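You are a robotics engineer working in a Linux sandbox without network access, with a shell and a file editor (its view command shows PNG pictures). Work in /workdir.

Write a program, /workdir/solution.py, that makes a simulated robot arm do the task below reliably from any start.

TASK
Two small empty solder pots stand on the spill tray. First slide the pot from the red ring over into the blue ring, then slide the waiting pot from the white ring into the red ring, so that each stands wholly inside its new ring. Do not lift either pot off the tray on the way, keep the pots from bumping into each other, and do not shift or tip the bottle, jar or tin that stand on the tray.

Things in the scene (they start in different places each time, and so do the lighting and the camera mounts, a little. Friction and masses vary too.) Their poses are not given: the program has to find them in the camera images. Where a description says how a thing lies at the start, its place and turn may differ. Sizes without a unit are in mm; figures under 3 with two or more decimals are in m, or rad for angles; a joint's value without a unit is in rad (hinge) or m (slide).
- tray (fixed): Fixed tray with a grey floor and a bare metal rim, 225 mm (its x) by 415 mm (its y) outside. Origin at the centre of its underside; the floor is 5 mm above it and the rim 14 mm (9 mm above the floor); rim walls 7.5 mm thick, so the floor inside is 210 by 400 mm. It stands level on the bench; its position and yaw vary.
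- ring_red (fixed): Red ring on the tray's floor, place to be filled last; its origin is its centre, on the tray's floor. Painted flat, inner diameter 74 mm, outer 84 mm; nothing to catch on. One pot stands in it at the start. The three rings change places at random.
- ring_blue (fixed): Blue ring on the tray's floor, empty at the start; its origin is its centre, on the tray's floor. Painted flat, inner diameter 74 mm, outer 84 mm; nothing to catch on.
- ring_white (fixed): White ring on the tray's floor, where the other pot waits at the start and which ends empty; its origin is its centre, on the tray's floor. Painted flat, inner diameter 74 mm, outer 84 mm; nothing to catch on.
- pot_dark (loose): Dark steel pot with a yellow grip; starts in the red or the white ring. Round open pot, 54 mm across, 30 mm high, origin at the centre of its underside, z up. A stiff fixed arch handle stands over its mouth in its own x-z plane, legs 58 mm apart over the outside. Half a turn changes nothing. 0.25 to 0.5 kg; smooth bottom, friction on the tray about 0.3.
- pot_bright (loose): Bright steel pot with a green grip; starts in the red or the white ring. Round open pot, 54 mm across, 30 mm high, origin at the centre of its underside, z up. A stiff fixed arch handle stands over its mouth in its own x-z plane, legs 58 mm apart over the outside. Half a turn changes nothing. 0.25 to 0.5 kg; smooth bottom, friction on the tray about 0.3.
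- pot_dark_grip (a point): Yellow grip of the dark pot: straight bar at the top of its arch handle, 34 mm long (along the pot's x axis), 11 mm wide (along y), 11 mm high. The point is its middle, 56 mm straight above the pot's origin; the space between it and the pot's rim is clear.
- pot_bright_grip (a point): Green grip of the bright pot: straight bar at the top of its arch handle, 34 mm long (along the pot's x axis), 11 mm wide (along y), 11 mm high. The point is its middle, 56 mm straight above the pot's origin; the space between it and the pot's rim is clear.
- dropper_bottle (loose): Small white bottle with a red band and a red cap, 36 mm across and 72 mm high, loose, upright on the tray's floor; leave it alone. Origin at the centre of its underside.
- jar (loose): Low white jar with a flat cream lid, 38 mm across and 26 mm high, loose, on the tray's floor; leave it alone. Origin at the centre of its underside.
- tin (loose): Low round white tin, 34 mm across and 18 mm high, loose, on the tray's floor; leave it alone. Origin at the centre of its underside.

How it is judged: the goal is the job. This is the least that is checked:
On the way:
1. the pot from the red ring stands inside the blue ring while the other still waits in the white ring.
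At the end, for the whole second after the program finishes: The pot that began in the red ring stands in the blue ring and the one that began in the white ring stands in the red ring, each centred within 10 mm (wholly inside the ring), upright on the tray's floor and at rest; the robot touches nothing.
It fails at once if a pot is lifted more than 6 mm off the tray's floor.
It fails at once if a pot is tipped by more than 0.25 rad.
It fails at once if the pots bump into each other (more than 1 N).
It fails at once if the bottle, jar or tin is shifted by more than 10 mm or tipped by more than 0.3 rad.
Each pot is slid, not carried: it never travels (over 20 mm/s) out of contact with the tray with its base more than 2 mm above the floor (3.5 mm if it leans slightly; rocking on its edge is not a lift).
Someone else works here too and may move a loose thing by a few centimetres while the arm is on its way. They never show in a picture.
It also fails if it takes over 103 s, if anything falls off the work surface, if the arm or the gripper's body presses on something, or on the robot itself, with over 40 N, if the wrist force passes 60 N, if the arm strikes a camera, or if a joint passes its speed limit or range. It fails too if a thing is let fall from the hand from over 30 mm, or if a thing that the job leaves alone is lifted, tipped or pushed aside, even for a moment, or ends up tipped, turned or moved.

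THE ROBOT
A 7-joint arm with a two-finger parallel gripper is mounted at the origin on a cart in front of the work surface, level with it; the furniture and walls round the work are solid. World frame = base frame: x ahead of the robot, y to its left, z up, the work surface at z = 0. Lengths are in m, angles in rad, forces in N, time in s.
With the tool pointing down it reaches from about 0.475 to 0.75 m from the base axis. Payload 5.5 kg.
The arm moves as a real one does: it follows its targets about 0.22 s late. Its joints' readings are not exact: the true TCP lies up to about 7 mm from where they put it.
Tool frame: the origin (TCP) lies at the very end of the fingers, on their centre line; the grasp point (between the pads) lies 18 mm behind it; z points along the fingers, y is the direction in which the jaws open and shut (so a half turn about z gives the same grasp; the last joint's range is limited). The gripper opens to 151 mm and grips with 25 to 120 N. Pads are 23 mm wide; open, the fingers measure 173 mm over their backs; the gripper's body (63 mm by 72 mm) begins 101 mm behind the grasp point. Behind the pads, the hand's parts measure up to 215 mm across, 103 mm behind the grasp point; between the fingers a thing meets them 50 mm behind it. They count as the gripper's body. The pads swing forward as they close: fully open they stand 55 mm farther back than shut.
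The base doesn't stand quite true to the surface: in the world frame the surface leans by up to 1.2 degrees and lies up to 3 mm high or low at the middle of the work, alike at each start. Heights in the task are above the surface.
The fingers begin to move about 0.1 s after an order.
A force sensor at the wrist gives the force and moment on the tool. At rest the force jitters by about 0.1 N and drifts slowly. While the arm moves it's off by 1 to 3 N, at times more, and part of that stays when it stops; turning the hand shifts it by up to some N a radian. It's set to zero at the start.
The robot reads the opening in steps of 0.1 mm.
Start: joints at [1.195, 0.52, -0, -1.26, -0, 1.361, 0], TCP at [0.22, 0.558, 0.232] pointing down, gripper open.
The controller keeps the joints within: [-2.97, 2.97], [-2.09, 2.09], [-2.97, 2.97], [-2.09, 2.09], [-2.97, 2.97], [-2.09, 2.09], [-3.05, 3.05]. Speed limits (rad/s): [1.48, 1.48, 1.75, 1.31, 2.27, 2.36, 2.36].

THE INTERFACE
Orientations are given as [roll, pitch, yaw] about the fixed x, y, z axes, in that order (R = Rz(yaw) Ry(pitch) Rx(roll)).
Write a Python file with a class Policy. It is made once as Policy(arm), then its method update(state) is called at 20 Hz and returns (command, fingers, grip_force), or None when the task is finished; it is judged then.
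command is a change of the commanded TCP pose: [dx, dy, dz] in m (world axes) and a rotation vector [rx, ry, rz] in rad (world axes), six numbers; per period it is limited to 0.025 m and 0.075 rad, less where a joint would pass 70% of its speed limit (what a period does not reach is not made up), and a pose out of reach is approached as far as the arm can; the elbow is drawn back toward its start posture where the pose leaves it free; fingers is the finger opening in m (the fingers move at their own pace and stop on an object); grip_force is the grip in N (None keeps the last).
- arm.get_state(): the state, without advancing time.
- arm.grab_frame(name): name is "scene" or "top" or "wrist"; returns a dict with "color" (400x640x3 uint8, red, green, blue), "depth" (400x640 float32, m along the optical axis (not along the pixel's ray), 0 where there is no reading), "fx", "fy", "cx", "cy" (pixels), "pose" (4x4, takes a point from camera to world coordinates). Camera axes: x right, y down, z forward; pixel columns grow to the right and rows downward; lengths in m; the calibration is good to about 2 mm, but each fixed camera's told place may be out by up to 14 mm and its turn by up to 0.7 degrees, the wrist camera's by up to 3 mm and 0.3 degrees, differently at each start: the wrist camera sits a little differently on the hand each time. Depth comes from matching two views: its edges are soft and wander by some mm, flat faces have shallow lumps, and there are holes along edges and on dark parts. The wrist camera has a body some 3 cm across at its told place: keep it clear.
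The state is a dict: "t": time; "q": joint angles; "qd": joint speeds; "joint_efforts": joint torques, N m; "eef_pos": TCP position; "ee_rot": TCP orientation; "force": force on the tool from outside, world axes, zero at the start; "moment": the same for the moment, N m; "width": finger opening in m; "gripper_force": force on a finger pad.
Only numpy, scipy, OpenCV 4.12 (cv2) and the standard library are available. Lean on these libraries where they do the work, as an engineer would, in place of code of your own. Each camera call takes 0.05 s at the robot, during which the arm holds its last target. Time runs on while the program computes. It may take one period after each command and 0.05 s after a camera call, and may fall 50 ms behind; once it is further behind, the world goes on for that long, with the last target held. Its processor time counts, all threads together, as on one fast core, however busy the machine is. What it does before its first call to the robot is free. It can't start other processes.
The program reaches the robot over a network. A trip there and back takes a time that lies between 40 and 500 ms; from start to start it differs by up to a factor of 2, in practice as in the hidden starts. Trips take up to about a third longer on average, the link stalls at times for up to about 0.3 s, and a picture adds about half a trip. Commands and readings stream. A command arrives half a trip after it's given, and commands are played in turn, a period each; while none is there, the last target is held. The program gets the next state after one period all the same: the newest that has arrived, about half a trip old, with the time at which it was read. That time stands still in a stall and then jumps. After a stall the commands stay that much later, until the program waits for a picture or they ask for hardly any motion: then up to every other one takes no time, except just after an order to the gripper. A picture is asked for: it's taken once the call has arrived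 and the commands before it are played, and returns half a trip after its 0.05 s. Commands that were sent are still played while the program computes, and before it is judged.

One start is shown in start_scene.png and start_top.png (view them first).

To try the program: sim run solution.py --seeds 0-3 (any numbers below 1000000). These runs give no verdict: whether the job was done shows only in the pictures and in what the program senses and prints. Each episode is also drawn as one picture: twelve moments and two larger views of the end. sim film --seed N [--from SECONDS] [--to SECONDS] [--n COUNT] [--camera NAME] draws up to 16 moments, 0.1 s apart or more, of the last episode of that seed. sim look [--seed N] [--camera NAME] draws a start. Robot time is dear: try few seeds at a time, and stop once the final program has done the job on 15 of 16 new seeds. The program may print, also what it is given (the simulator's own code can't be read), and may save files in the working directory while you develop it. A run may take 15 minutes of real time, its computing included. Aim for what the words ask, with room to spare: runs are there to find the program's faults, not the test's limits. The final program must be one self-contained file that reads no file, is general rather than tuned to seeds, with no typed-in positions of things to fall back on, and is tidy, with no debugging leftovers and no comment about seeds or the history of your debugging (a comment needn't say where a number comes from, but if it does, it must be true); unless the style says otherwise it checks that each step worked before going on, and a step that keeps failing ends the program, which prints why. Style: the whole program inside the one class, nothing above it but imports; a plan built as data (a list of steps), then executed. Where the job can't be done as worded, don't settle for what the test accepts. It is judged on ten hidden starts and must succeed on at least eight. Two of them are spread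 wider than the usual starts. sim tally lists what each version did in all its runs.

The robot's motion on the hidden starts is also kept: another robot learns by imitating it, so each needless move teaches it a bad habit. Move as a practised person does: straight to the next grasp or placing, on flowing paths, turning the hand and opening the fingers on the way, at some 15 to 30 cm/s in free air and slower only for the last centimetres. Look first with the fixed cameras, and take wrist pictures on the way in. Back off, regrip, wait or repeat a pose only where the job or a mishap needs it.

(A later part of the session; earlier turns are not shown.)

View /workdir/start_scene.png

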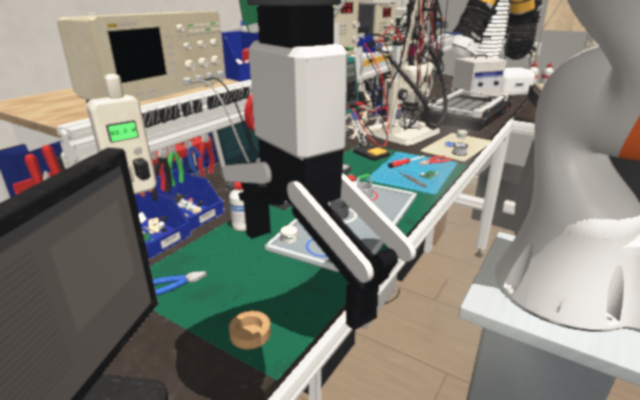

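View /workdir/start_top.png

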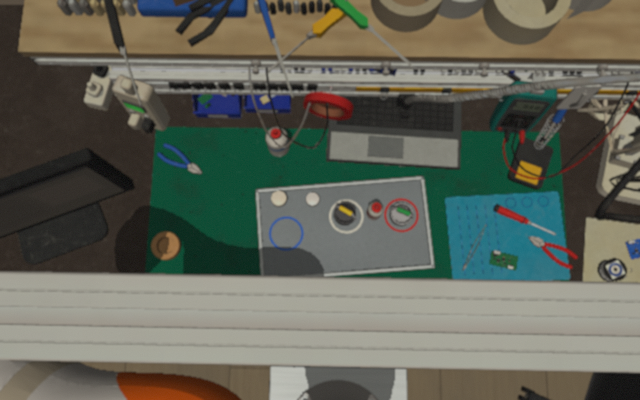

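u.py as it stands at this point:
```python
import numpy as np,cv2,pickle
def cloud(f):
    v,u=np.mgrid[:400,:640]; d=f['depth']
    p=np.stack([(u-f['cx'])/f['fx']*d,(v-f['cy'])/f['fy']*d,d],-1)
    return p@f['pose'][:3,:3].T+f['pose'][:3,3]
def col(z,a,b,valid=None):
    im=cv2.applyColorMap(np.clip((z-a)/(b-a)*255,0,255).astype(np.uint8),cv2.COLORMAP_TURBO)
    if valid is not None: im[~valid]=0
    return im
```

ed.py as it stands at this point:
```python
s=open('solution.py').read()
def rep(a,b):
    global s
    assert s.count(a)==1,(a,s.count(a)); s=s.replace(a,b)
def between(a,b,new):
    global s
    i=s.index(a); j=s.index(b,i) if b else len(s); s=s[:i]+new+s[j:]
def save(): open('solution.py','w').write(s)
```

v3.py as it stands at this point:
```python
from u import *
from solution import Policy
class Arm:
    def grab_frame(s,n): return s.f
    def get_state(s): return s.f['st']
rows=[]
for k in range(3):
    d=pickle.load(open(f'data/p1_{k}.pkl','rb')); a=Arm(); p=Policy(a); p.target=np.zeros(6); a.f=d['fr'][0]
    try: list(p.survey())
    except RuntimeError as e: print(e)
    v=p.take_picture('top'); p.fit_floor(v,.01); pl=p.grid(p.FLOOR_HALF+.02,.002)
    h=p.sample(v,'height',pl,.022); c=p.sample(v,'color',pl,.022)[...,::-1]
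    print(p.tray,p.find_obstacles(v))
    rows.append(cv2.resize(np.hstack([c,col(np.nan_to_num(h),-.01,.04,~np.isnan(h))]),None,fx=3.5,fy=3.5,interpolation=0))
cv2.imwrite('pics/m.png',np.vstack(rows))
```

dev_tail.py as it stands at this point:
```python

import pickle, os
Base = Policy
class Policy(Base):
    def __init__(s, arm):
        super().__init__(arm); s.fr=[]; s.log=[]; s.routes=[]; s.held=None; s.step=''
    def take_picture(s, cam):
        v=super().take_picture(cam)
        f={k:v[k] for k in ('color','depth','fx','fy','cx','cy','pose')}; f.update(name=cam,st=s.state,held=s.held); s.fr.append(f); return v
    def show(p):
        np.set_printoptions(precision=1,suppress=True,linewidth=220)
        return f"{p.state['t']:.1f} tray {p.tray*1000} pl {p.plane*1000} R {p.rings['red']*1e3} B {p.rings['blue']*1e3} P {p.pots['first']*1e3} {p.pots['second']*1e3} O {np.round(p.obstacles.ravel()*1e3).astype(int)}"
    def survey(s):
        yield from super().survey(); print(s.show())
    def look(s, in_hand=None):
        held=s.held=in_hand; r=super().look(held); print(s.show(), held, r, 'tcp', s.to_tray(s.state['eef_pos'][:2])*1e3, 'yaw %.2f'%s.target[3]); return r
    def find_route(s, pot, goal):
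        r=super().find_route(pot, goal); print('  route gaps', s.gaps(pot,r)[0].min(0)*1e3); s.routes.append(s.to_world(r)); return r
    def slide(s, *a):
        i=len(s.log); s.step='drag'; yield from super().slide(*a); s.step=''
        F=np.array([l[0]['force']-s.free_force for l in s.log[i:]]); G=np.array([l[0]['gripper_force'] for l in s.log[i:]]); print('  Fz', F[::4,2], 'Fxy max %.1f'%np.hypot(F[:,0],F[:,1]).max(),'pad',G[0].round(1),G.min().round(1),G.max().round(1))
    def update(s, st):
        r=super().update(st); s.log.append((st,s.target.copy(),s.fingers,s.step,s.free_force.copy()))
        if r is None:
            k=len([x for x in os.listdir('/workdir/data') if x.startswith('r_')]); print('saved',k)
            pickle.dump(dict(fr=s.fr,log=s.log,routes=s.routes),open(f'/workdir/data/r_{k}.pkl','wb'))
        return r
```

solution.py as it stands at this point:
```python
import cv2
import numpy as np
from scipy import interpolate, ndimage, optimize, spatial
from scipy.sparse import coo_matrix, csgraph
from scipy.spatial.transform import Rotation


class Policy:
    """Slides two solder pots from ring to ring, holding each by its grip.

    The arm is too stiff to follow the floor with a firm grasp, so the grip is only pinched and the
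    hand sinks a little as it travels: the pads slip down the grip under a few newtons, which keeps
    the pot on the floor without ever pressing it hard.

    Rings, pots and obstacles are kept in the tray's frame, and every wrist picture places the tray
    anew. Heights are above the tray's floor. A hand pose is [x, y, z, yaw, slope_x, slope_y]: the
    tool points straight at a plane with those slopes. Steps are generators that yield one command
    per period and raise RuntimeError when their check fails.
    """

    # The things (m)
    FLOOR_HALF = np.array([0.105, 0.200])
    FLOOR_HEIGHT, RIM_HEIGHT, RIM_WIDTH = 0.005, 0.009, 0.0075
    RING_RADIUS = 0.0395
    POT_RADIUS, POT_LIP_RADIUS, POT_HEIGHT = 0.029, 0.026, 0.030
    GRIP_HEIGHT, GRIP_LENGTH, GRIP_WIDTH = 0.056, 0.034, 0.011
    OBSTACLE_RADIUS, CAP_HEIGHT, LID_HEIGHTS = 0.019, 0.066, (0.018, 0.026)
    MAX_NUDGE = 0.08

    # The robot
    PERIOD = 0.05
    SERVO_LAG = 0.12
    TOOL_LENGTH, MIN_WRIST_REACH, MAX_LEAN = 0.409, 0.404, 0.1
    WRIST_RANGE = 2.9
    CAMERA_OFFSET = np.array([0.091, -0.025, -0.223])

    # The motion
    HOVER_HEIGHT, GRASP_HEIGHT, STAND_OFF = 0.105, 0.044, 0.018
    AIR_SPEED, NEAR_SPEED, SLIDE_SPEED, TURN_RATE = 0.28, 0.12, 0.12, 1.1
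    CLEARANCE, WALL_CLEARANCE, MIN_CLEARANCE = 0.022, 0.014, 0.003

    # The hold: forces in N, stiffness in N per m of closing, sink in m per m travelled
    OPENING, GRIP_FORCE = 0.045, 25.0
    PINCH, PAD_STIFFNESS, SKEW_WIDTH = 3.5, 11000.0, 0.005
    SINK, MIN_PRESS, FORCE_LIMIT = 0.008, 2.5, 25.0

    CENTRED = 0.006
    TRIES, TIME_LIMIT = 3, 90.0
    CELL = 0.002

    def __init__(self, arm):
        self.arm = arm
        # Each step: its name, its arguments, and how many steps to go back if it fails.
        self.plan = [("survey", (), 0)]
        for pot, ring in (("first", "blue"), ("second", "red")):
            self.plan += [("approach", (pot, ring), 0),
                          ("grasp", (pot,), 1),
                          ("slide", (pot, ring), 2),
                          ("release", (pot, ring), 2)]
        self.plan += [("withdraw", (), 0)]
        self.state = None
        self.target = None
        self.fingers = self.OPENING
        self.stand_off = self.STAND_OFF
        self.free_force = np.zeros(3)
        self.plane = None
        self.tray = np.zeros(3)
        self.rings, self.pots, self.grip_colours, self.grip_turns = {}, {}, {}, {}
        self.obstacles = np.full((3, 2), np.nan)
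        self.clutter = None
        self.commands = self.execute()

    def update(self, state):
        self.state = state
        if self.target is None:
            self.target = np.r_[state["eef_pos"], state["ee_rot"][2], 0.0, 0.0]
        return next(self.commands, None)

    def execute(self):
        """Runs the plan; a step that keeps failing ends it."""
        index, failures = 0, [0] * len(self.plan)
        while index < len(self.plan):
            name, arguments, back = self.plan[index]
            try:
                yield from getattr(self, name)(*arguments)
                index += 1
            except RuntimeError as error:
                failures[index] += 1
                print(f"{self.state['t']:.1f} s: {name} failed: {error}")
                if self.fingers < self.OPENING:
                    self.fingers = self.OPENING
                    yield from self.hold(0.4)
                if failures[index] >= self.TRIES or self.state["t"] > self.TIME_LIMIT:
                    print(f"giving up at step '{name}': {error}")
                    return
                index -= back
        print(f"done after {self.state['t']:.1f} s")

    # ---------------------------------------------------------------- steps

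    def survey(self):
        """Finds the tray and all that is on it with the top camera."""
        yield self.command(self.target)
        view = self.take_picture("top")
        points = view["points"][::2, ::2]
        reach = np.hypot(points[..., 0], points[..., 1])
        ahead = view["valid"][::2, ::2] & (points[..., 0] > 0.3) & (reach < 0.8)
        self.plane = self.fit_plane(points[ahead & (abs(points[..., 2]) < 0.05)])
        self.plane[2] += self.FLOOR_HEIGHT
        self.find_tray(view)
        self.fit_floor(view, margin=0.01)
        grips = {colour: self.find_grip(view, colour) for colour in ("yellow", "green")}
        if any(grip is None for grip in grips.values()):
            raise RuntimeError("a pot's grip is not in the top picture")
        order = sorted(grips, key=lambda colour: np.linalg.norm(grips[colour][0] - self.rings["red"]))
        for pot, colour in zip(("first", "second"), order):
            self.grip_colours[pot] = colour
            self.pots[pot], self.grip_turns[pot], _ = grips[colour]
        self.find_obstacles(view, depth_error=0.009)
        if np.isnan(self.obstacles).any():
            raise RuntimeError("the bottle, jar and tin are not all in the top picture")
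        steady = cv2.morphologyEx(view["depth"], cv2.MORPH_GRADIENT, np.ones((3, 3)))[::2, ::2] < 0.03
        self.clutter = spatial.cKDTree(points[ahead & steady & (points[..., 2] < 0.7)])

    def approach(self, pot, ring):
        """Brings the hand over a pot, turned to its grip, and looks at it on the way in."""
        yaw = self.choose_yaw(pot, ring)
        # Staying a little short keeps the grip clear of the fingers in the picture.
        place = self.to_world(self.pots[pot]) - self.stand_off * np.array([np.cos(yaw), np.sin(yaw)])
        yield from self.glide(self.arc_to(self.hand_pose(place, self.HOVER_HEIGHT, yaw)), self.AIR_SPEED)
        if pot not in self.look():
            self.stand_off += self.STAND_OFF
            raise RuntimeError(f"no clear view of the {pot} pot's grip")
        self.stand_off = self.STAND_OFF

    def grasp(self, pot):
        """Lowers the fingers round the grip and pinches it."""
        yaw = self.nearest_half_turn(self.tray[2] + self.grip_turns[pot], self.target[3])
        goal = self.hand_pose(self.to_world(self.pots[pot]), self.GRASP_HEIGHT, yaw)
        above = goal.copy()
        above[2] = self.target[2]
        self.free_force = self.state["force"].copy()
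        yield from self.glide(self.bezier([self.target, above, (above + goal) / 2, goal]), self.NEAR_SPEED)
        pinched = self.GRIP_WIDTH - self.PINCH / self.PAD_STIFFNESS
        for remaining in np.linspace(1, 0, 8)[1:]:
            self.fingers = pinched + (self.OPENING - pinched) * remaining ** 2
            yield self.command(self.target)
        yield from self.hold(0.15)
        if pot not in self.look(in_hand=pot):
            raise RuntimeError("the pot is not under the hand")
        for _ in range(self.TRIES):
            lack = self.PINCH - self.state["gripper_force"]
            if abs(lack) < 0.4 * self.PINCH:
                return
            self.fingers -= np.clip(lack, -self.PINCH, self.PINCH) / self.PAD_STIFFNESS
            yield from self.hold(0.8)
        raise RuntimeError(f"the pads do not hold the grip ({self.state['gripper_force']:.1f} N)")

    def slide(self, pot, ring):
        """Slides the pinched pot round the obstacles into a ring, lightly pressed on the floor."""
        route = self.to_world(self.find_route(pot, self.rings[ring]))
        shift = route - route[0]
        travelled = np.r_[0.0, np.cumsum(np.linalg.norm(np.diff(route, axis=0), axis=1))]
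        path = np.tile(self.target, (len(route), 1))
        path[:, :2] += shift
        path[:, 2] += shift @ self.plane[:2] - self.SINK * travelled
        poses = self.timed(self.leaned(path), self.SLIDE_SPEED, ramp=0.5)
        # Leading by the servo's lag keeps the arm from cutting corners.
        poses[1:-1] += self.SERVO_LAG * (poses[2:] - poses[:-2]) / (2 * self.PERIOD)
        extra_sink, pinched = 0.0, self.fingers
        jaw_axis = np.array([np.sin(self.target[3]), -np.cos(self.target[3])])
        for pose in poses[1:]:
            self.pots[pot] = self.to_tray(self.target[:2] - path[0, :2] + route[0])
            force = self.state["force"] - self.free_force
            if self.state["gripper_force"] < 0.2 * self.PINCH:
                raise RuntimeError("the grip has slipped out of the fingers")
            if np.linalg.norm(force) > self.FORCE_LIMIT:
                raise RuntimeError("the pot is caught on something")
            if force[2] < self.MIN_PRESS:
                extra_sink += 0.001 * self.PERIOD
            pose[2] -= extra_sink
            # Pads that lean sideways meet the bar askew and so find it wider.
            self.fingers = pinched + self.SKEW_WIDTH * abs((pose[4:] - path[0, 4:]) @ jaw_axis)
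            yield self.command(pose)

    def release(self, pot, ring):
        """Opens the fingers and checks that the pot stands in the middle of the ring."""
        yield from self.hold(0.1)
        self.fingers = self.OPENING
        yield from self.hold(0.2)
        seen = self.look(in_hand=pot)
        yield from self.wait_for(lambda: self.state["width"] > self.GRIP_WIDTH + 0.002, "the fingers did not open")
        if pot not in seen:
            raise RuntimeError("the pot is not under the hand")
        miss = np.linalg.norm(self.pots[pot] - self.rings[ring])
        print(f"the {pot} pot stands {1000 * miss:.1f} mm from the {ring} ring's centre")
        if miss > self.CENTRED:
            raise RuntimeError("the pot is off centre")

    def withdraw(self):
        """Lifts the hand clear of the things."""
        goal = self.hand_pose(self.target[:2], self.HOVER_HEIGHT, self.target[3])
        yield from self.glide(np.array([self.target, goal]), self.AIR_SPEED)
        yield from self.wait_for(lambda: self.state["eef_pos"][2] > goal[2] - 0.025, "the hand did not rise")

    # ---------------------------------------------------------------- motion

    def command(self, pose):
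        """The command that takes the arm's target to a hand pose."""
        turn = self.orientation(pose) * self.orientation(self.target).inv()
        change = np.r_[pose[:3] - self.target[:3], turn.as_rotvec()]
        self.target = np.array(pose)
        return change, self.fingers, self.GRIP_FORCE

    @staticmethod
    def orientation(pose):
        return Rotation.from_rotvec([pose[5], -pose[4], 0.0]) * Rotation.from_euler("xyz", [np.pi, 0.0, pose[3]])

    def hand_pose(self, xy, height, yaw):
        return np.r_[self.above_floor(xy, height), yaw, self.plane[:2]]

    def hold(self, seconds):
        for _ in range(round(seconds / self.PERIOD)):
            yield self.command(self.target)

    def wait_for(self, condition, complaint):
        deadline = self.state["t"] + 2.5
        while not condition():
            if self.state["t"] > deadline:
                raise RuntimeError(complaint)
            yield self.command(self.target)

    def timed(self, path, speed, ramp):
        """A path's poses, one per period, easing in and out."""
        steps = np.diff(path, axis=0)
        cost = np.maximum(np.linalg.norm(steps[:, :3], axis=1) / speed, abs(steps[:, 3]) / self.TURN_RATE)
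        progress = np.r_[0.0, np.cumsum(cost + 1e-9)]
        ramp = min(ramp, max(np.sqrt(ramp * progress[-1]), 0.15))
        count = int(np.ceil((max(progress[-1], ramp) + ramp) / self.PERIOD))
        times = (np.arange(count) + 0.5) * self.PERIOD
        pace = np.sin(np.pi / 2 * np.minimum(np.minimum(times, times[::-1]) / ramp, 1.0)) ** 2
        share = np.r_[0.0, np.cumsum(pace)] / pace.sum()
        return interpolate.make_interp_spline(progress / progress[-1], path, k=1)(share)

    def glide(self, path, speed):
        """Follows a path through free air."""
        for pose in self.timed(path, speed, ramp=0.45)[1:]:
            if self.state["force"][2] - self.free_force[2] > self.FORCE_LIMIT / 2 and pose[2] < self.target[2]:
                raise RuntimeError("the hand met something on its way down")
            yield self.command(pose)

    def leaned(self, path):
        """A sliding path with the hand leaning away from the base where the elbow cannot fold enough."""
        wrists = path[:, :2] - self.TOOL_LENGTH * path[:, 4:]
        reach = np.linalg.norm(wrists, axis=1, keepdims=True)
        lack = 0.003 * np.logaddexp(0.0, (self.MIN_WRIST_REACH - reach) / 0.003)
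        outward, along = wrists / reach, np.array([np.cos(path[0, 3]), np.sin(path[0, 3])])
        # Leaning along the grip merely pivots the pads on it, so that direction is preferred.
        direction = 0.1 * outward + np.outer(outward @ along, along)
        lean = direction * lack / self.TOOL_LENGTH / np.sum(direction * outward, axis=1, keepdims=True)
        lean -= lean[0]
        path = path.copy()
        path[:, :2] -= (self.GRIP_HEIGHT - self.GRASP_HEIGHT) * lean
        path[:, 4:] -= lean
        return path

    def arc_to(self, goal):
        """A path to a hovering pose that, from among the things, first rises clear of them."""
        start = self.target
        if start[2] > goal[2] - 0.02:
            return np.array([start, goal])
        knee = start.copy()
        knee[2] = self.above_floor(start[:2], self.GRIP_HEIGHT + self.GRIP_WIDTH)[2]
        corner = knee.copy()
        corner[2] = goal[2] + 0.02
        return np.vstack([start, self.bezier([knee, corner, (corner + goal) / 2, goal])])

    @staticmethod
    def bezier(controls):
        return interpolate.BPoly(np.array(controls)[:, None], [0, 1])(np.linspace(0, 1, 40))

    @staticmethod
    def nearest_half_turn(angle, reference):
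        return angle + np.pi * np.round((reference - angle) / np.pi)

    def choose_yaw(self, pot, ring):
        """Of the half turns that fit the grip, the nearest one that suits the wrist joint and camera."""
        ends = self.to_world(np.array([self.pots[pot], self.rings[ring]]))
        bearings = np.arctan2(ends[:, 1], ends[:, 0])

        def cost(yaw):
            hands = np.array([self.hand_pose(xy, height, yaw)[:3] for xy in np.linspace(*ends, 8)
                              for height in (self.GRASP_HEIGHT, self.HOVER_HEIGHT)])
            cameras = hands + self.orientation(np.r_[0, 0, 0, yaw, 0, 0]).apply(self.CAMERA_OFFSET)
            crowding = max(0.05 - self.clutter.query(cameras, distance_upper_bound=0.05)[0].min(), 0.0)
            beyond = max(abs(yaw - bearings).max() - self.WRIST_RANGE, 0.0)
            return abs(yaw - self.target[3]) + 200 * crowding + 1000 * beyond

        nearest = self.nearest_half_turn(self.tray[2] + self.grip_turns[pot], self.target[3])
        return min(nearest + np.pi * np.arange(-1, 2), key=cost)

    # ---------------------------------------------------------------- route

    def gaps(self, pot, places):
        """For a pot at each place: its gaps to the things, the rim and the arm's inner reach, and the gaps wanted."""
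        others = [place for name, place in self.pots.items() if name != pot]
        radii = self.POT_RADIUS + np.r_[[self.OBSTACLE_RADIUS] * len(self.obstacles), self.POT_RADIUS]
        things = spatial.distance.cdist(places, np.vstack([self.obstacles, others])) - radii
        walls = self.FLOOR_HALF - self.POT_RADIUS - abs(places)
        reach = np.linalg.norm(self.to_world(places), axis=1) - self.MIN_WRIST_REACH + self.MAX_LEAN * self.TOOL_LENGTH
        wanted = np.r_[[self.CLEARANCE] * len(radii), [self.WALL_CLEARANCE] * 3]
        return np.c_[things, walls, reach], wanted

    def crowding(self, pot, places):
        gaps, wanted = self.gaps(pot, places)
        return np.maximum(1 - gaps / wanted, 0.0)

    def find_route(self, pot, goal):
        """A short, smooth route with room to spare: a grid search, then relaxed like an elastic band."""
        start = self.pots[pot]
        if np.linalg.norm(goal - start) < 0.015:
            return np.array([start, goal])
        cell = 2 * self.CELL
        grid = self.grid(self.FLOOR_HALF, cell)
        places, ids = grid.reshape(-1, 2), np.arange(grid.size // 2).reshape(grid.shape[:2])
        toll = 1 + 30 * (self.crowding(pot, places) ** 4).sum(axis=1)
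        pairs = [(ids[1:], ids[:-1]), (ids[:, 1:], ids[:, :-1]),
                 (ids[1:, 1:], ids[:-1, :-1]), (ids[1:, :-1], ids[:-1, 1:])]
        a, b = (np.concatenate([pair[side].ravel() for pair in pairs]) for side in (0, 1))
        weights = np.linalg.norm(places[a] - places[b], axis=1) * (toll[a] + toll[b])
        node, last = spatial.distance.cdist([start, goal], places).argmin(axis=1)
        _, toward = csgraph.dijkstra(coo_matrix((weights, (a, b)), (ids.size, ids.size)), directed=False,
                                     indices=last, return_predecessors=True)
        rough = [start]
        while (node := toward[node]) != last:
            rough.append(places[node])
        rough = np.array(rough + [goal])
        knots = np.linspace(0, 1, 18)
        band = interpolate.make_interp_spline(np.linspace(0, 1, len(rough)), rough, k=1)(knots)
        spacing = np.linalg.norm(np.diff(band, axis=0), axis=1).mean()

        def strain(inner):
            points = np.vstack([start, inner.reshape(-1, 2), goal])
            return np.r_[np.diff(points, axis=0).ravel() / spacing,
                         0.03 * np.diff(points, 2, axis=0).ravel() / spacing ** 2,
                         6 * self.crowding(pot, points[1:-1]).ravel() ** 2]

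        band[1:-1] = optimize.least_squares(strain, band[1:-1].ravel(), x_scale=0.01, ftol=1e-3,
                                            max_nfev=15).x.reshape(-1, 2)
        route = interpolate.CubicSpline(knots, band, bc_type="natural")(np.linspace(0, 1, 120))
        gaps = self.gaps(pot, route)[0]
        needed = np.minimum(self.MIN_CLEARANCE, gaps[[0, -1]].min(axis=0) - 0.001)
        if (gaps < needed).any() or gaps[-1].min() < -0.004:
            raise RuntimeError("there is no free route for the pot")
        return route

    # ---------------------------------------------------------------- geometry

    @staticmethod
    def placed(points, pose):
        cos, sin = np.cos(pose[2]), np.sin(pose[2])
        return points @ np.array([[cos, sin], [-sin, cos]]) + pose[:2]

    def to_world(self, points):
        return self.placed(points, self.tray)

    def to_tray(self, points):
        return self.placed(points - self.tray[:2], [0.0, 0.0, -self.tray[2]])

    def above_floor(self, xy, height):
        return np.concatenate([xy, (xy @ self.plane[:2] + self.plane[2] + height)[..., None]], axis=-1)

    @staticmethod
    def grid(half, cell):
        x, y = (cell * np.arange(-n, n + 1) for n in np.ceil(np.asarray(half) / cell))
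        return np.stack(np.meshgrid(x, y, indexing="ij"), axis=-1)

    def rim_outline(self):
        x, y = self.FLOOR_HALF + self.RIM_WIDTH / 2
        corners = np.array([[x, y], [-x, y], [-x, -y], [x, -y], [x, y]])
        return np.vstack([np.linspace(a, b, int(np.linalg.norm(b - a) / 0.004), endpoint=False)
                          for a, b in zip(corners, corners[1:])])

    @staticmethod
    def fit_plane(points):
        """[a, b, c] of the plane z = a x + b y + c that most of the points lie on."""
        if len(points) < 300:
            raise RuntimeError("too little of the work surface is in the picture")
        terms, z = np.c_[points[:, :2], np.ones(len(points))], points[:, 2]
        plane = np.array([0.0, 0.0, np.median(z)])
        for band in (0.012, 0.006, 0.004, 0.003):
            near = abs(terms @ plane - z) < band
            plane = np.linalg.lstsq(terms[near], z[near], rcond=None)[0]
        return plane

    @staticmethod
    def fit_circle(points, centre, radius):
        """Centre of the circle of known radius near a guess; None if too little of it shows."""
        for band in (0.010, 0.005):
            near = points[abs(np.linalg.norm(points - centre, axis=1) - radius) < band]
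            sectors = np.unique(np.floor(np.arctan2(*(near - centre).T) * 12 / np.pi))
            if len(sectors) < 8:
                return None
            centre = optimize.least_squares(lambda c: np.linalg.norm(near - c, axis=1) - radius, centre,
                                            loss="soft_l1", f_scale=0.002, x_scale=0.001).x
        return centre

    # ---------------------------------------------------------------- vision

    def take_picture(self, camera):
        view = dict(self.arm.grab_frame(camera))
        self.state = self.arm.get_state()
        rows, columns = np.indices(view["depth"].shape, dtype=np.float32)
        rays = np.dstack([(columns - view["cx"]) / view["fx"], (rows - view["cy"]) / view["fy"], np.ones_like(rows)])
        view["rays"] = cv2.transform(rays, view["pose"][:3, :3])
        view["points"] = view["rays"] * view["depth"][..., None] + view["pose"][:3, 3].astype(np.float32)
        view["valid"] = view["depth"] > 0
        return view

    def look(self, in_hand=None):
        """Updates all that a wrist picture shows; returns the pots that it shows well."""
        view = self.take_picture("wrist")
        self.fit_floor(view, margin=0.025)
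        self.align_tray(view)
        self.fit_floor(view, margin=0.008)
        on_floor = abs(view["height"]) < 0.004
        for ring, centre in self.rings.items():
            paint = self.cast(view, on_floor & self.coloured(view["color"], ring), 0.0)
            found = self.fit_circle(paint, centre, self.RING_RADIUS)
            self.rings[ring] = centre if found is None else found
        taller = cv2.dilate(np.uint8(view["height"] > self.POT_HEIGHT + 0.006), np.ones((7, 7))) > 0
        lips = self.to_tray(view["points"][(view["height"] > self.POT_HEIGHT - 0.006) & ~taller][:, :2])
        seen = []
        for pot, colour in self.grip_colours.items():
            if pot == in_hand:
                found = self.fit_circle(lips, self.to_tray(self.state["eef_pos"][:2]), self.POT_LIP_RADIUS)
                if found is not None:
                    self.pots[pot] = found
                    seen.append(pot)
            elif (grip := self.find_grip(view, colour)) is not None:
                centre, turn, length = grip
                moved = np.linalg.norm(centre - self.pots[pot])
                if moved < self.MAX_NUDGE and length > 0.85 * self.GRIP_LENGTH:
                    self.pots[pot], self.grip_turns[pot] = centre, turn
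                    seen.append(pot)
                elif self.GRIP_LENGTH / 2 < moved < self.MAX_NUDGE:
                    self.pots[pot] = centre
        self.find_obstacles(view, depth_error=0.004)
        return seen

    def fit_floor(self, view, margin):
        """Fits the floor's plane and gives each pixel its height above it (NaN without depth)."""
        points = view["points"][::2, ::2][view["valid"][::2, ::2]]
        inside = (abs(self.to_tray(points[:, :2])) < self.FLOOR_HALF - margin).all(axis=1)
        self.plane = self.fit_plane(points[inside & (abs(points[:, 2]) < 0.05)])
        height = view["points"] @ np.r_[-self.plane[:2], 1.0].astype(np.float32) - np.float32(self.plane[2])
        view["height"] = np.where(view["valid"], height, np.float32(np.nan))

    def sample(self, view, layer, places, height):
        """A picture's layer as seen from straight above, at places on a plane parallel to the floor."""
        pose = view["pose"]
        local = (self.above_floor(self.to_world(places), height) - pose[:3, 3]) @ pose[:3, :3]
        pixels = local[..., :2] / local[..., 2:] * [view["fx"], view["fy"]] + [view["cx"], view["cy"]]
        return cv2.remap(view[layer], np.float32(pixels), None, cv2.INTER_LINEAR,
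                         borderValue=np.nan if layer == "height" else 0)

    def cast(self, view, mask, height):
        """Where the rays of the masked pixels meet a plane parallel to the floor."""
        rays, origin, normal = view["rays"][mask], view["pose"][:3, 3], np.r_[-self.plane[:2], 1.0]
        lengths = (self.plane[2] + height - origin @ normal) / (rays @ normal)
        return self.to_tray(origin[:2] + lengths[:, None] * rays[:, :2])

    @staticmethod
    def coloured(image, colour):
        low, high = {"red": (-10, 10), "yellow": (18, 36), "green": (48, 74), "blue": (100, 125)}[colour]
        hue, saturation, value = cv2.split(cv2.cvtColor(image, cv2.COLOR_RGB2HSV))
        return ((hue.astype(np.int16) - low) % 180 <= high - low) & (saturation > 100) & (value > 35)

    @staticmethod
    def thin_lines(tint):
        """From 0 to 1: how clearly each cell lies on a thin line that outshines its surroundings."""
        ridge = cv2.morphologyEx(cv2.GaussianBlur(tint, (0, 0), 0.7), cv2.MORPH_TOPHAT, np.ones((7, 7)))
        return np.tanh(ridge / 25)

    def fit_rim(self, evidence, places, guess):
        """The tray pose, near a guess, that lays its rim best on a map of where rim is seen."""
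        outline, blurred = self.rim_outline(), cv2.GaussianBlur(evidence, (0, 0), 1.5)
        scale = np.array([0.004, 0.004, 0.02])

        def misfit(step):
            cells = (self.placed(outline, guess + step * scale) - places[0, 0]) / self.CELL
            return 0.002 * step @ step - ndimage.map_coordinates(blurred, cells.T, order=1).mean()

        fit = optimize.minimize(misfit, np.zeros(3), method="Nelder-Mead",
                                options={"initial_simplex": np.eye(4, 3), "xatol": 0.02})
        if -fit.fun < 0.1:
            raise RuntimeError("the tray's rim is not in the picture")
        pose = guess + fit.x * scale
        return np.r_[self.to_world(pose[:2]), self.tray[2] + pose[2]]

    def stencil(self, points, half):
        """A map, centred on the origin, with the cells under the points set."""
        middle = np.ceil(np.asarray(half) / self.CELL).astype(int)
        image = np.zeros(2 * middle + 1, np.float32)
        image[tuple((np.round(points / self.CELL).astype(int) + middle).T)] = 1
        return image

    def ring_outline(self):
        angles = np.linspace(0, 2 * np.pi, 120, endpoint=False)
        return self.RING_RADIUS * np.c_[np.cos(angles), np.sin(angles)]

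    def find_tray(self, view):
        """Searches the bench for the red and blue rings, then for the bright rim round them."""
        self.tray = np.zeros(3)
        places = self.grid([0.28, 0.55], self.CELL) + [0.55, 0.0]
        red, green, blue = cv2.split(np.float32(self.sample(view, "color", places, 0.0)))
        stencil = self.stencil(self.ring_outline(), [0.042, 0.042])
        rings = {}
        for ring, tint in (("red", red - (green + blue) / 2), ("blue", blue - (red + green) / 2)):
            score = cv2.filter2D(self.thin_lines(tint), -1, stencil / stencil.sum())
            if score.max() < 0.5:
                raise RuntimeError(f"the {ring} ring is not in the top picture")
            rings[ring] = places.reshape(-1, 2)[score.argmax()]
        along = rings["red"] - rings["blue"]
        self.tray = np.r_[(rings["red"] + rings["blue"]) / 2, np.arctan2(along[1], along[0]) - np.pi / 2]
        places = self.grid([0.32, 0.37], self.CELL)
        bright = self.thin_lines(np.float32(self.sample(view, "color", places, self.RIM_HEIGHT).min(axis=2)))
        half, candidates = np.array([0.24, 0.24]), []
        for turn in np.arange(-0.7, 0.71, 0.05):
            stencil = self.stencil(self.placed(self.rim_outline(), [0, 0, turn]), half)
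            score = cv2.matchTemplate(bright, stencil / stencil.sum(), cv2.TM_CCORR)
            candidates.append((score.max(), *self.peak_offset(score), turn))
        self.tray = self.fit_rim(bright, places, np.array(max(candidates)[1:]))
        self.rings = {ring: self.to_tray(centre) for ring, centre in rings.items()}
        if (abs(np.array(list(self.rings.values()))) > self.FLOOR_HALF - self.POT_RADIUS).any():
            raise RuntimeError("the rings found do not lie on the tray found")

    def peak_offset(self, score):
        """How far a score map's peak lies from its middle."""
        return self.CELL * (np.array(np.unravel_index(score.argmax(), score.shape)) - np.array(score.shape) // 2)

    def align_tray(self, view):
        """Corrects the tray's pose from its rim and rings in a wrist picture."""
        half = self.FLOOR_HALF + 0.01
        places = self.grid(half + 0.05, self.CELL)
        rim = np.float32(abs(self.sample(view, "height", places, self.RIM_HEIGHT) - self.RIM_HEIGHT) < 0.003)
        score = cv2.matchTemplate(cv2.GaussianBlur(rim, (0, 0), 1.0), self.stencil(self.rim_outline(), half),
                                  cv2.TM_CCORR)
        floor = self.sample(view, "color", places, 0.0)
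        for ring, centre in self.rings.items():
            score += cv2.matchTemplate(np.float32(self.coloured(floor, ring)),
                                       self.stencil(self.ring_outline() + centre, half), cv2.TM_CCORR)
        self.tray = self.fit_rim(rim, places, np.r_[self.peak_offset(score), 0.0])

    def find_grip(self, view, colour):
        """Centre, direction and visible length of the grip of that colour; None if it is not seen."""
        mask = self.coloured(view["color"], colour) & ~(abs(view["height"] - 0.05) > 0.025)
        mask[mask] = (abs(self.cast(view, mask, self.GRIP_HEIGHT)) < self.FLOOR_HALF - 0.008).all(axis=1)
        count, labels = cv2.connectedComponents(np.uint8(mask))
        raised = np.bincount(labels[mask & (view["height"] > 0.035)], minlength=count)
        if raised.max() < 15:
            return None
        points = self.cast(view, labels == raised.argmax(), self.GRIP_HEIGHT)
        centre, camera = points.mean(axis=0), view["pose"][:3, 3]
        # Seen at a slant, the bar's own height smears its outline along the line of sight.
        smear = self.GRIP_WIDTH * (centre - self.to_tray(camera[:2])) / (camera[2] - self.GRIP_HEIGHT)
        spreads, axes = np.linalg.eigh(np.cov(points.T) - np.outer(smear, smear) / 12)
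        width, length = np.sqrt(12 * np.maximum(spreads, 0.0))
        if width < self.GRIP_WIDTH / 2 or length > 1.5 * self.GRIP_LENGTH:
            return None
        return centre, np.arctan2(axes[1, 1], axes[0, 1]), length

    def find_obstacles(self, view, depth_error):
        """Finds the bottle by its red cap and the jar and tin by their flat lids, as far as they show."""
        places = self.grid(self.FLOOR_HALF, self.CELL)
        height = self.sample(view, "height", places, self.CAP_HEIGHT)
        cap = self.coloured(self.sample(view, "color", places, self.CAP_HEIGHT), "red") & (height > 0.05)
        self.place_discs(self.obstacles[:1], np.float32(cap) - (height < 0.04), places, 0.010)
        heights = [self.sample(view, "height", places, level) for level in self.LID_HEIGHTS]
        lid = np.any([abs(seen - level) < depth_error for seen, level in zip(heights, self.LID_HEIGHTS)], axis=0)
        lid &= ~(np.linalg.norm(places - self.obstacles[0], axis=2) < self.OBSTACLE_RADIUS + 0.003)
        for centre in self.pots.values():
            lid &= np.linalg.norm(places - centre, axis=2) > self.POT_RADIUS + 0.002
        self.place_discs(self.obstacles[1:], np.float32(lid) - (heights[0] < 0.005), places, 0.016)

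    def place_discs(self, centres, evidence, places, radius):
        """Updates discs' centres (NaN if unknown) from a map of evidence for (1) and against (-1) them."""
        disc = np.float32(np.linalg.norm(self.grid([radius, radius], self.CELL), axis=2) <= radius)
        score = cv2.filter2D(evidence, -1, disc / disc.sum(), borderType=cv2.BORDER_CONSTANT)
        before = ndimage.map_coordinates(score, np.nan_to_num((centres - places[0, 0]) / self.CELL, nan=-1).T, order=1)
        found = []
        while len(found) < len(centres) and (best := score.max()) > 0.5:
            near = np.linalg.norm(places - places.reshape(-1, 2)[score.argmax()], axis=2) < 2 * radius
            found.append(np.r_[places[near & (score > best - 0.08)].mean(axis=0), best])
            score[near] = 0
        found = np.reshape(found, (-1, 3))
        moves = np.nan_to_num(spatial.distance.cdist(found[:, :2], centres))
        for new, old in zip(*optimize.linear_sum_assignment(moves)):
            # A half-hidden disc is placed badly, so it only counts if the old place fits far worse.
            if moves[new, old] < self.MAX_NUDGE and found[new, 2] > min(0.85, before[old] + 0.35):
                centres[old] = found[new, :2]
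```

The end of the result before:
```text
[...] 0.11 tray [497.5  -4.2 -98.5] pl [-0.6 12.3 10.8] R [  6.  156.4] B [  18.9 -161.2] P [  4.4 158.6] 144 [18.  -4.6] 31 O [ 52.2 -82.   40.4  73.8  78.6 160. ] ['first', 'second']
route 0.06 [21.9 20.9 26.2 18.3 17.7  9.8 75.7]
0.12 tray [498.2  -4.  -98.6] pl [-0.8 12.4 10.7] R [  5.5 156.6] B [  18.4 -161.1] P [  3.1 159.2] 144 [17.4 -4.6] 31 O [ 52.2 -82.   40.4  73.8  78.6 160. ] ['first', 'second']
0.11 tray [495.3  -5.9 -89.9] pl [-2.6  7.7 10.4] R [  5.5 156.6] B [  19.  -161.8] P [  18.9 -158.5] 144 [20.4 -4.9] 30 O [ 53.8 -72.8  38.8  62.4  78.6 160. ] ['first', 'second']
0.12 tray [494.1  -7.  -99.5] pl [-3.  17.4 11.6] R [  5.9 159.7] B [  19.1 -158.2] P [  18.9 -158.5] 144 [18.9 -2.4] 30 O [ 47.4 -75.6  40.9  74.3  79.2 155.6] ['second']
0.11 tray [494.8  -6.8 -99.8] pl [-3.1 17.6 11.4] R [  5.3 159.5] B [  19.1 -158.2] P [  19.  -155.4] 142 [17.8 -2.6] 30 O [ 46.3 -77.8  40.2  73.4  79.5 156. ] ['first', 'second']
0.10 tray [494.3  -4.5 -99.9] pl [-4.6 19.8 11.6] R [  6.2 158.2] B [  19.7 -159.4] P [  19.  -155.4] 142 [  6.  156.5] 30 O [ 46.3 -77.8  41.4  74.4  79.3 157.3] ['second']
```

```bash
cd /workdir; sed -i 's/0.019, 0.066,/0.019, 0.070,/' solution.py; cat > v4.py <<'E'
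from u import *
from solution import Policy
class Arm:
    def grab_frame(s,n): return s.f
    def get_state(s): return s.f['st']
d=pickle.load(open('data/r_4.pkl','rb')); a=Arm(); p=Policy(a); p.target=np.zeros(6); a.f=d['fr'][0]; list(p.survey())
ev=[]; o=p.place_discs
def pd(c,e,*r): ev.append(e); o(c,e,*r)
p.place_discs=pd
for f in d['fr'][1:4]: a.f=f; p.look(f['held'])
v=p.take_picture('wrist'); p.fit_floor(v,.01)
cv2.imwrite('pics/m.png',np.hstack([f['color'][...,::-1],col(np.nan_to_num(v['height']),-.01,.07),cv2.resize(col(ev[-1],-1,1),(760,400),interpolation=0)]))
# tracking of the route
for k in (3,4):
    d=pickle.load(open(f'data/r_{k}.pkl','rb')); L=d['log']; idx=[i for i,l in enumerate(L) if l[3]=='drag']
    segs=np.split(idx,np.where(np.diff(idx)>1)[0]+1)
    for sg,r in zip(segs,d['routes']):
        r=r-r[0]+L[sg[0]-1][1][:2]; r=np.vstack([np.linspace(a,b,10) for a,b in zip(r,r[1:])])
        e=[np.linalg.norm(r-L[i][0]['eef_pos'][:2],axis=1).min() for i in range(sg[0],sg[-1]+6)]; print('track mm',round(max(e)*1e3,2))
E
python v4.py
```

View /workdir/pics/m.png

```text
track mm 0.52
track mm 1.28
track mm 1.19
track mm 1.15
```

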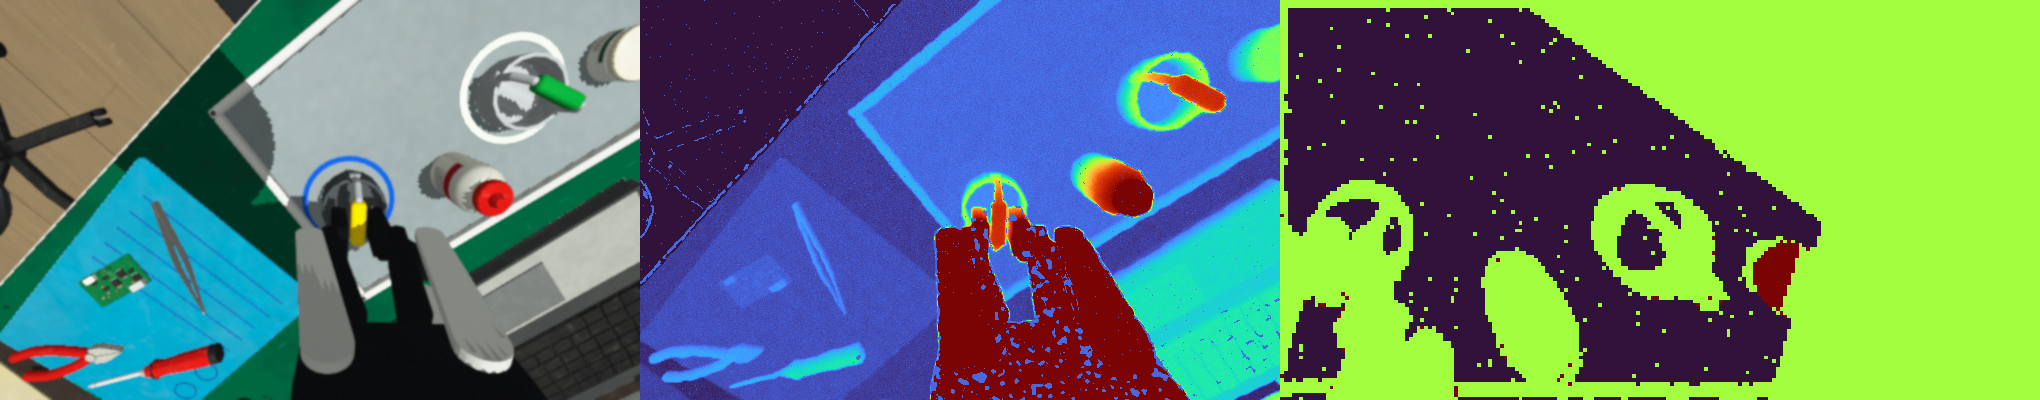

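```bash
cd /workdir; python - <<'E'
from ed import *
rep('''        before = ndimage.map_coordinates(score, np.nan_to_num((centres - places[0, 0]) / self.CELL, nan=-1).T, order=1)
''','''        cells = np.nan_to_num((centres - places[0, 0]) / self.CELL, nan=-1)
        vacant = ndimage.map_coordinates(score, cells.T, order=1, cval=-1) < 0
''')
rep("so it only counts if the old place fits far worse.","so it only counts if the old place is seen vacant.")
rep("found[new, 2] > min(0.85, before[old] + 0.35)","(found[new, 2] > 0.85 or vacant[old])")
rep("walls = self.FLOOR_HALF - self.POT_RADIUS - abs","walls = self.FLOOR_HALF - self.POT_BASE_RADIUS - abs")
rep("POT_RADIUS, POT_LIP_RADIUS, POT_HEIGHT = 0.029, 0.026, 0.030","POT_RADIUS, POT_BASE_RADIUS, POT_LIP_RADIUS, POT_HEIGHT = 0.029, 0.027, 0.026, 0.030")
rep("0.022, 0.014, 0.003","0.022, 0.013, 0.002")
save()
E
sed -i "s/'pad',G\[0\].round(1)/'q4 %.3f'%min(l[0]['q'][3] for l in s.log[i:]),'lean %.3f'%max(np.linalg.norm(l[1][4:]-s.log[i][1][4:]) for l in s.log[i:]),'pad',G[1].round(1)/; s/G.min()/G[1:].min()/" dev_tail.py
cat solution.py dev_tail.py > dev.py; sim run dev.py --seeds 2-5
```

```text
seed 2: ran (18.15 s, 0.21 s of it while the program computed)
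  peaks (forces smoothed over 0.04 s; joint_speed as a share of its limit): {'wrist_N': 12.2, 'joint_speed': 0.45}
  printed:
    0.4 tray [481.2  72.8 -84. ] pl [-7.3 18.3 21. ] R [-6.8 -5.4] B [   4.  -157.1] P [-6.9 -3.5] [ -1.2 150.8] O [ 52 -83  81 153  56  72]
    3.5 tray [473.6  67.3 -85.2] pl [-0.3 12.9  9.7] R [-8.2 -5.1] B [   3.2 -157.2] P [-8.9 -4.8] [ -4.3 151.2] O [ 48 -85  81 153  57  71] None ['first', 'second'] tcp [-17.2  -3. ] yaw 0.46
    5.6 tray [473.4  67.2 -90.2] pl [ 0.2 12.6  9. ] R [-8.2 -4.6] B [   4.3 -156.6] P [-8.8 -4.3] [ -5.  151.4] O [ 49 -84  81 153  57  71] first ['first', 'second'] tcp [-8.7 -4.7] yaw 0.48
      route gaps [ 18.  133.3  52.1  97.8  60.2  16.4  85.5]
      Fz [-0.9  9.6  9.7  6.5  8.4  7.7  8.7  8.3  8.8  8.9] Fxy max 5.8 q4 -1.948 lean 0.000 pad 4.5 3.9 4.5
    8.4 tray [474.2  66.9 -90. ] pl [ 0.7 10.1  8.5] R [-8.7 -5.8] B [   3.5 -158.1] P [   3.7 -155.6] [ -5.  151.4] O [ 47 -83  81 153  57  71] first ['first'] tcp [   3.6 -156.8] yaw 0.48
    the first pot stands 2.5 mm from the blue ring's centre
    10.8 tray [472.8  68.7 -83. ] pl [-1.8 14.3 10.4] R [-8.  -3.6] B [   3.2 -155.9] P [   3.7 -155.6] [ -4.4 152. ] O [ 49 -85  83 155  57  73] None ['second'] tcp [-20.  146.5] yaw -0.05
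    12.9 tray [473.1  68.3 -76.2] pl [-2.3 15.2 10.3] R [-8.3 -3.3] B [   3.2 -155.9] P [   3.7 -155.6] [ -3.2 152.8] O [ 49 -85  83 155  57  74] second ['second'] tcp [ -3.7 152.4] yaw -0.05
      route gaps [ 51.6  38.2  19.   94.8  68.   20.2 106.1]
      Fz [-0.1  9.7  9.5  6.1  7.  10.8  9.4  8.4  8.6 10.1] Fxy max 5.0 q4 -1.874 lean 0.000 pad 4.3 3.8 4.4
    15.6 tray [473.3  67.5 -85. ] pl [-1.4 12.1  9.9] R [-8.3 -4. ] B [   3.5 -156.4] P [   3.8 -154.1] [-8.  -1.9] O [ 47 -84  82 153  57  71] second ['first', 'second'] tcp [-9. -3.] yaw -0.05
    the second pot stands 2.0 mm from the red ring's centre
    done after 16.5 s
    saved 6
seed 3: ran (21.99 s, 0.17 s of it while the program computed)
  peaks (forces smoothed over 0.04 s; joint_speed as a share of its limit): {'wrist_N': 12.46, 'joint_speed': 0.51}
  printed:
    0.5 tray [  463.7    15.4 -3123.4] pl [-15.1   2.   21.3] R [  6.4 149.3] B [  25.  -149.1] P [  1.2 151.4] [ 4.2 -1.3] O [ -11  -80  -80 -154  -57   82]
    4.5 tray [  466.7    25.2 -3123.4] pl [-1.7 10.1 10.6] R [  6.5 151.5] B [  25.  -149.1] P [  2.7 153.9] [4.4 1.2] O [ -12  -81  -80 -154  -55   85] None ['first', 'second'] tcp [ -9.1 169.4] yaw 2.51
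    6.8 tray [  466.     25.2 -3116.4] pl [-0.8  9.3 10. ] R [  6.7 151.4] B [  25.  -149.1] P [  3.5 154. ] [3.4 1.1] O [ -12  -81  -80 -154  -56   85] first ['first', 'second'] tcp [  2.8 153.9] yaw 2.53
      route gaps [18.7 57.  40.   9.6  7.  19.  32.5]
      Fz [ 0.1  9.7  9.9  6.9  6.7  7.7  7.9  8.3  8.5  8.4  7.9  8.5  9.4  9.3  9.3 10.1  9.3] Fxy max 5.7 q4 -2.076 lean 0.024 pad 4.1 3.7 4.8
    11.2 tray [  467.9    27.2 -3125.1] pl [ 0.  14.3 10.3] R [  7.  150.9] B [  25.7 -147.2] P [  27.5 -145.2] [6.  0.8] O [ -12  -81  -80 -154  -54   80] first ['first', 'second'] tcp [  27.7 -147. ] yaw 2.53
    the first pot stands 2.7 mm from the blue ring's centre
    14.2 tray [  467.2    25.5 -3125.2] pl [-3.8 15.7 11.9] R [  6.5 148.6] B [  25.6 -149.7] P [  27.3 -147.3] [ 5.  -0.7] O [ -10  -81  -80 -154  -57   80] None ['first', 'second'] tcp [19.8  8.7] yaw 0.65
    16.4 tray [  467.4    25.9 -3130.7] pl [-4.  15.4 11.9] R [  5.6 149. ] B [  26.3 -149.1] P [  28.5 -147.3] [ 5.3 -1.2] O [  -9  -81  -80 -154  -57   80] second ['first', 'second'] tcp [ 5.  -0.1] yaw 0.63
      route gaps [ 33.1 127.2  18.9  89.9  68.1  24.   96.4]
      Fz [-0.4  9.7  9.6  8.1  7.4  7.8  8.2  8.6  8.7] Fxy max 5.1 q4 -1.912 lean 0.000 pad 4.1 3.9 4.2
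    19.2 tray [  468.1    25.7 -3130.8] pl [-3.  13.1 11.5] R [  6.9 150.3] B [  26.3 -149.1] P [  28.5 -147.3] [  6.  147.7] O [  -9  -81  -80 -154  -57   83] second ['second'] tcp [  6.2 149.8] yaw 0.63
    the second pot stands 2.7 mm from the red ring's centre
    done after 20.2 s
    saved 8
seed 4: ran (19.82 s, 0.23 s of it while the program computed)
  peaks (forces smoothed over 0.04 s; joint_speed as a share of its limit): {'wrist_N': 12.28, 'joint_speed': 0.53}
  printed:
    0.4 tray [478.  110.3 -97. ] pl [-15.3  16.1  -3.2] R [ -2.4 148.1] B [-2.8  7.4] P [ -3.1 151.5] [  26.5 -149.8] O [ 82 164  -9  77  74 -76]
    3.0 tray [491.3 108.3 -85.6] pl [-4.4 18.5  7.5] R [ -3.2 147. ] B [-2.9  6.8] P [ -4.1 149.5] [  26.5 -149.8] O [ 83 160  -9  76  76 -75] None ['first'] tcp [-32.6 145.7] yaw 0.47
    5.1 tray [490.5 108.1 -86. ] pl [-3.7 18.1  7.2] R [ -2.3 146.9] B [-2.1  6.7] P [ -3.8 150.7] [  26.5 -149.8] O [ 83 161  -9  76  77 -75] first ['first'] tcp [ -3.3 149.7] yaw 0.44
      route gaps [ 14.4  14.6  59.3 101.1  20.1  22.3 139.2]
      Fz [-0.1  4.9  5.   6.8  9.8  8.5  9.3  9.4  7.9  9.1  8.2] Fxy max 4.5 q4 -1.707 lean 0.000 pad 4.0 4.0 4.9
    8.2 tray [491.5 106.3 -85.2] pl [-3.  15.8  7.5] R [ -3.5 147.9] B [-3.4  7.6] P [-1.9  9. ] [  25.9 -150.2] O [ 83 161  -8  74  75 -76] first ['first', 'second'] tcp [-2.8  7.4] yaw 0.44
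    the first pot stands 2.1 mm from the blue ring's centre
    10.7 tray [490.3 104.2 -82.5] pl [-0.6  9.8  6.4] R [ -3.5 147.9] B [-3.3  6.9] P [-1.9  9. ] [  25.1 -150.2] O [ 83 161  -8  74  74 -79] None ['second'] tcp [  34.8 -162.4] yaw 1.99
    12.8 tray [489.5 105.2 -73.7] pl [-0.4 11.2  6.2] R [ -3.5 147.9] B [-2.2  6.2] P [-1.9  9. ] [  24.  -151.3] O [ 83 161  -8  74  74 -79] second ['second'] tcp [  24.9 -151.3] yaw 2.05
      route gaps [39.4 13.1 37.5 10.6  7.5 21.7 66.2]
      Fz [-0.1 10.1  8.9  6.9  7.2  8.2  9.1  8.2  8.8  8.7  8.1  8.3  8.8  9.7  9.5  9.1  9.4 10.4] Fxy max 4.9 q4 -2.005 lean 0.000 pad 4.5 4.1 5.1
    17.2 tray [491.6 105.7 -79.7] pl [-0.6 16.   6.3] R [ -2.9 147.8] B [-3.7  7.5] P [-1.5  8.7] [ -6.5 145.7] O [ 83 161  -8  74  74 -79] second ['first', 'second'] tcp [ -5.8 147.3] yaw 2.05
    the second pot stands 4.2 mm from the red ring's centre
    done after 18.2 s
    saved 5
seed 5: ran (18.6 s, 0.22 s of it while the program computed)
  peaks (forces smoothed over 0.04 s; joint_speed as a share of its limit): {'wrist_N': 10.76, 'joint_speed': 0.46}
  printed:
    0.3 tray [  485.7    93.  -3194. ] pl [-9.2 13.3  1.1] R [ -8.4 154.7] B [7.2 9.4] P [-13.3 156.2] [  29.9 -148.8] O [  15  -77  -66   68  -78 -151]
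    3.9 tray [  492.8    94.3 -3192.6] pl [-0.9 13.2  7.8] R [ -9.3 156.5] B [ 8.8 10. ] P [-12. 158.] [  29.9 -148.8] O [  17  -78  -69   70  -78 -151] None ['first'] tcp [ 10.1 164.8] yaw 0.53
    5.8 tray [  493.5    94.  -3192.5] pl [-0.2 12.9  7.3] R [ -8.7 156.3] B [ 9.4 10.1] P [-11.4 157.8] [  29.9 -148.8] O [  17  -78  -69   70  -78 -151] first ['first'] tcp [-11.3 157.8] yaw 0.49
      route gaps [ 40.   20.9 135.2 102.2  66.6  15.2 126. ]
      Fz [0.2 7.2 5.9 7.1 8.9 7.6 7.9 8.7 8.5] Fxy max 4.4 q4 -1.833 lean 0.000 pad 4.2 3.9 4.4
    8.4 tray [  492.7    93.8 -3191.9] pl [-1.3 14.3  8.1] R [ -9.4 154.9] B [8.6 8.9] P [ 8.3 10.1] [  32.  -148.4] O [  17  -77  -69   67  -78 -151] first ['first', 'second'] tcp [8.7 9.8] yaw 0.49
    the first pot stands 1.3 mm from the blue ring's centre
    10.0 tray [  490.     95.1 -3191.9] pl [-0.7 16.8  7.6] R [ -9.4 154.9] B [8.6 8.9] P [ 8.3 10.1] [  30.4 -147.2] O [  17  -77  -69   67  -80 -151] None ['second'] tcp [  34.9 -125.8] yaw 1.13
    11.9 tray [  489.4    95.4 -3191.9] pl [-1.4 17.3  7.7] R [ -9.4 154.9] B [8.6 8.9] P [ 8.3 10.1] [  29.6 -147.3] O [  17  -77  -69   67  -80 -151] second ['second'] tcp [  29.7 -147. ] yaw 1.13
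      route gaps [ 6.6 56.3 61.6  6.3  5.4 18.1 58.2]
      Fz [ 0.1  8.5  4.7  5.2  8.5  7.1  6.9  8.1  8.5  8.1  8.3  8.7  8.1  8.5  8.4 10.5  9.4  8.7] Fxy max 3.9 q4 -2.030 lean 0.000 pad 4.3 3.7 4.9
    16.2 tray [  492.2    95.  -3190.9] pl [ 0.8 13.2  6.9] R [ -9.  156.8] B [ 8.8 10.6] P [ 8.2 11.5] [ -7.2 153.4] O [  17  -77  -69   71  -80 -151] second ['first', 'second'] tcp [ -6.3 155. ] yaw 1.13
    the second pot stands 3.9 mm from the red ring's centre
    done after 17.1 s
    saved 7
seed 2 drawn, picture: /workdir/pics/film_14_2.png
seed 3 drawn, picture: /workdir/pics/film_14_3.png
seed 4 drawn, picture: /workdir/pics/film_14_4.png
seed 5 drawn, picture: /workdir/pics/film_14_5.png
4 run
```

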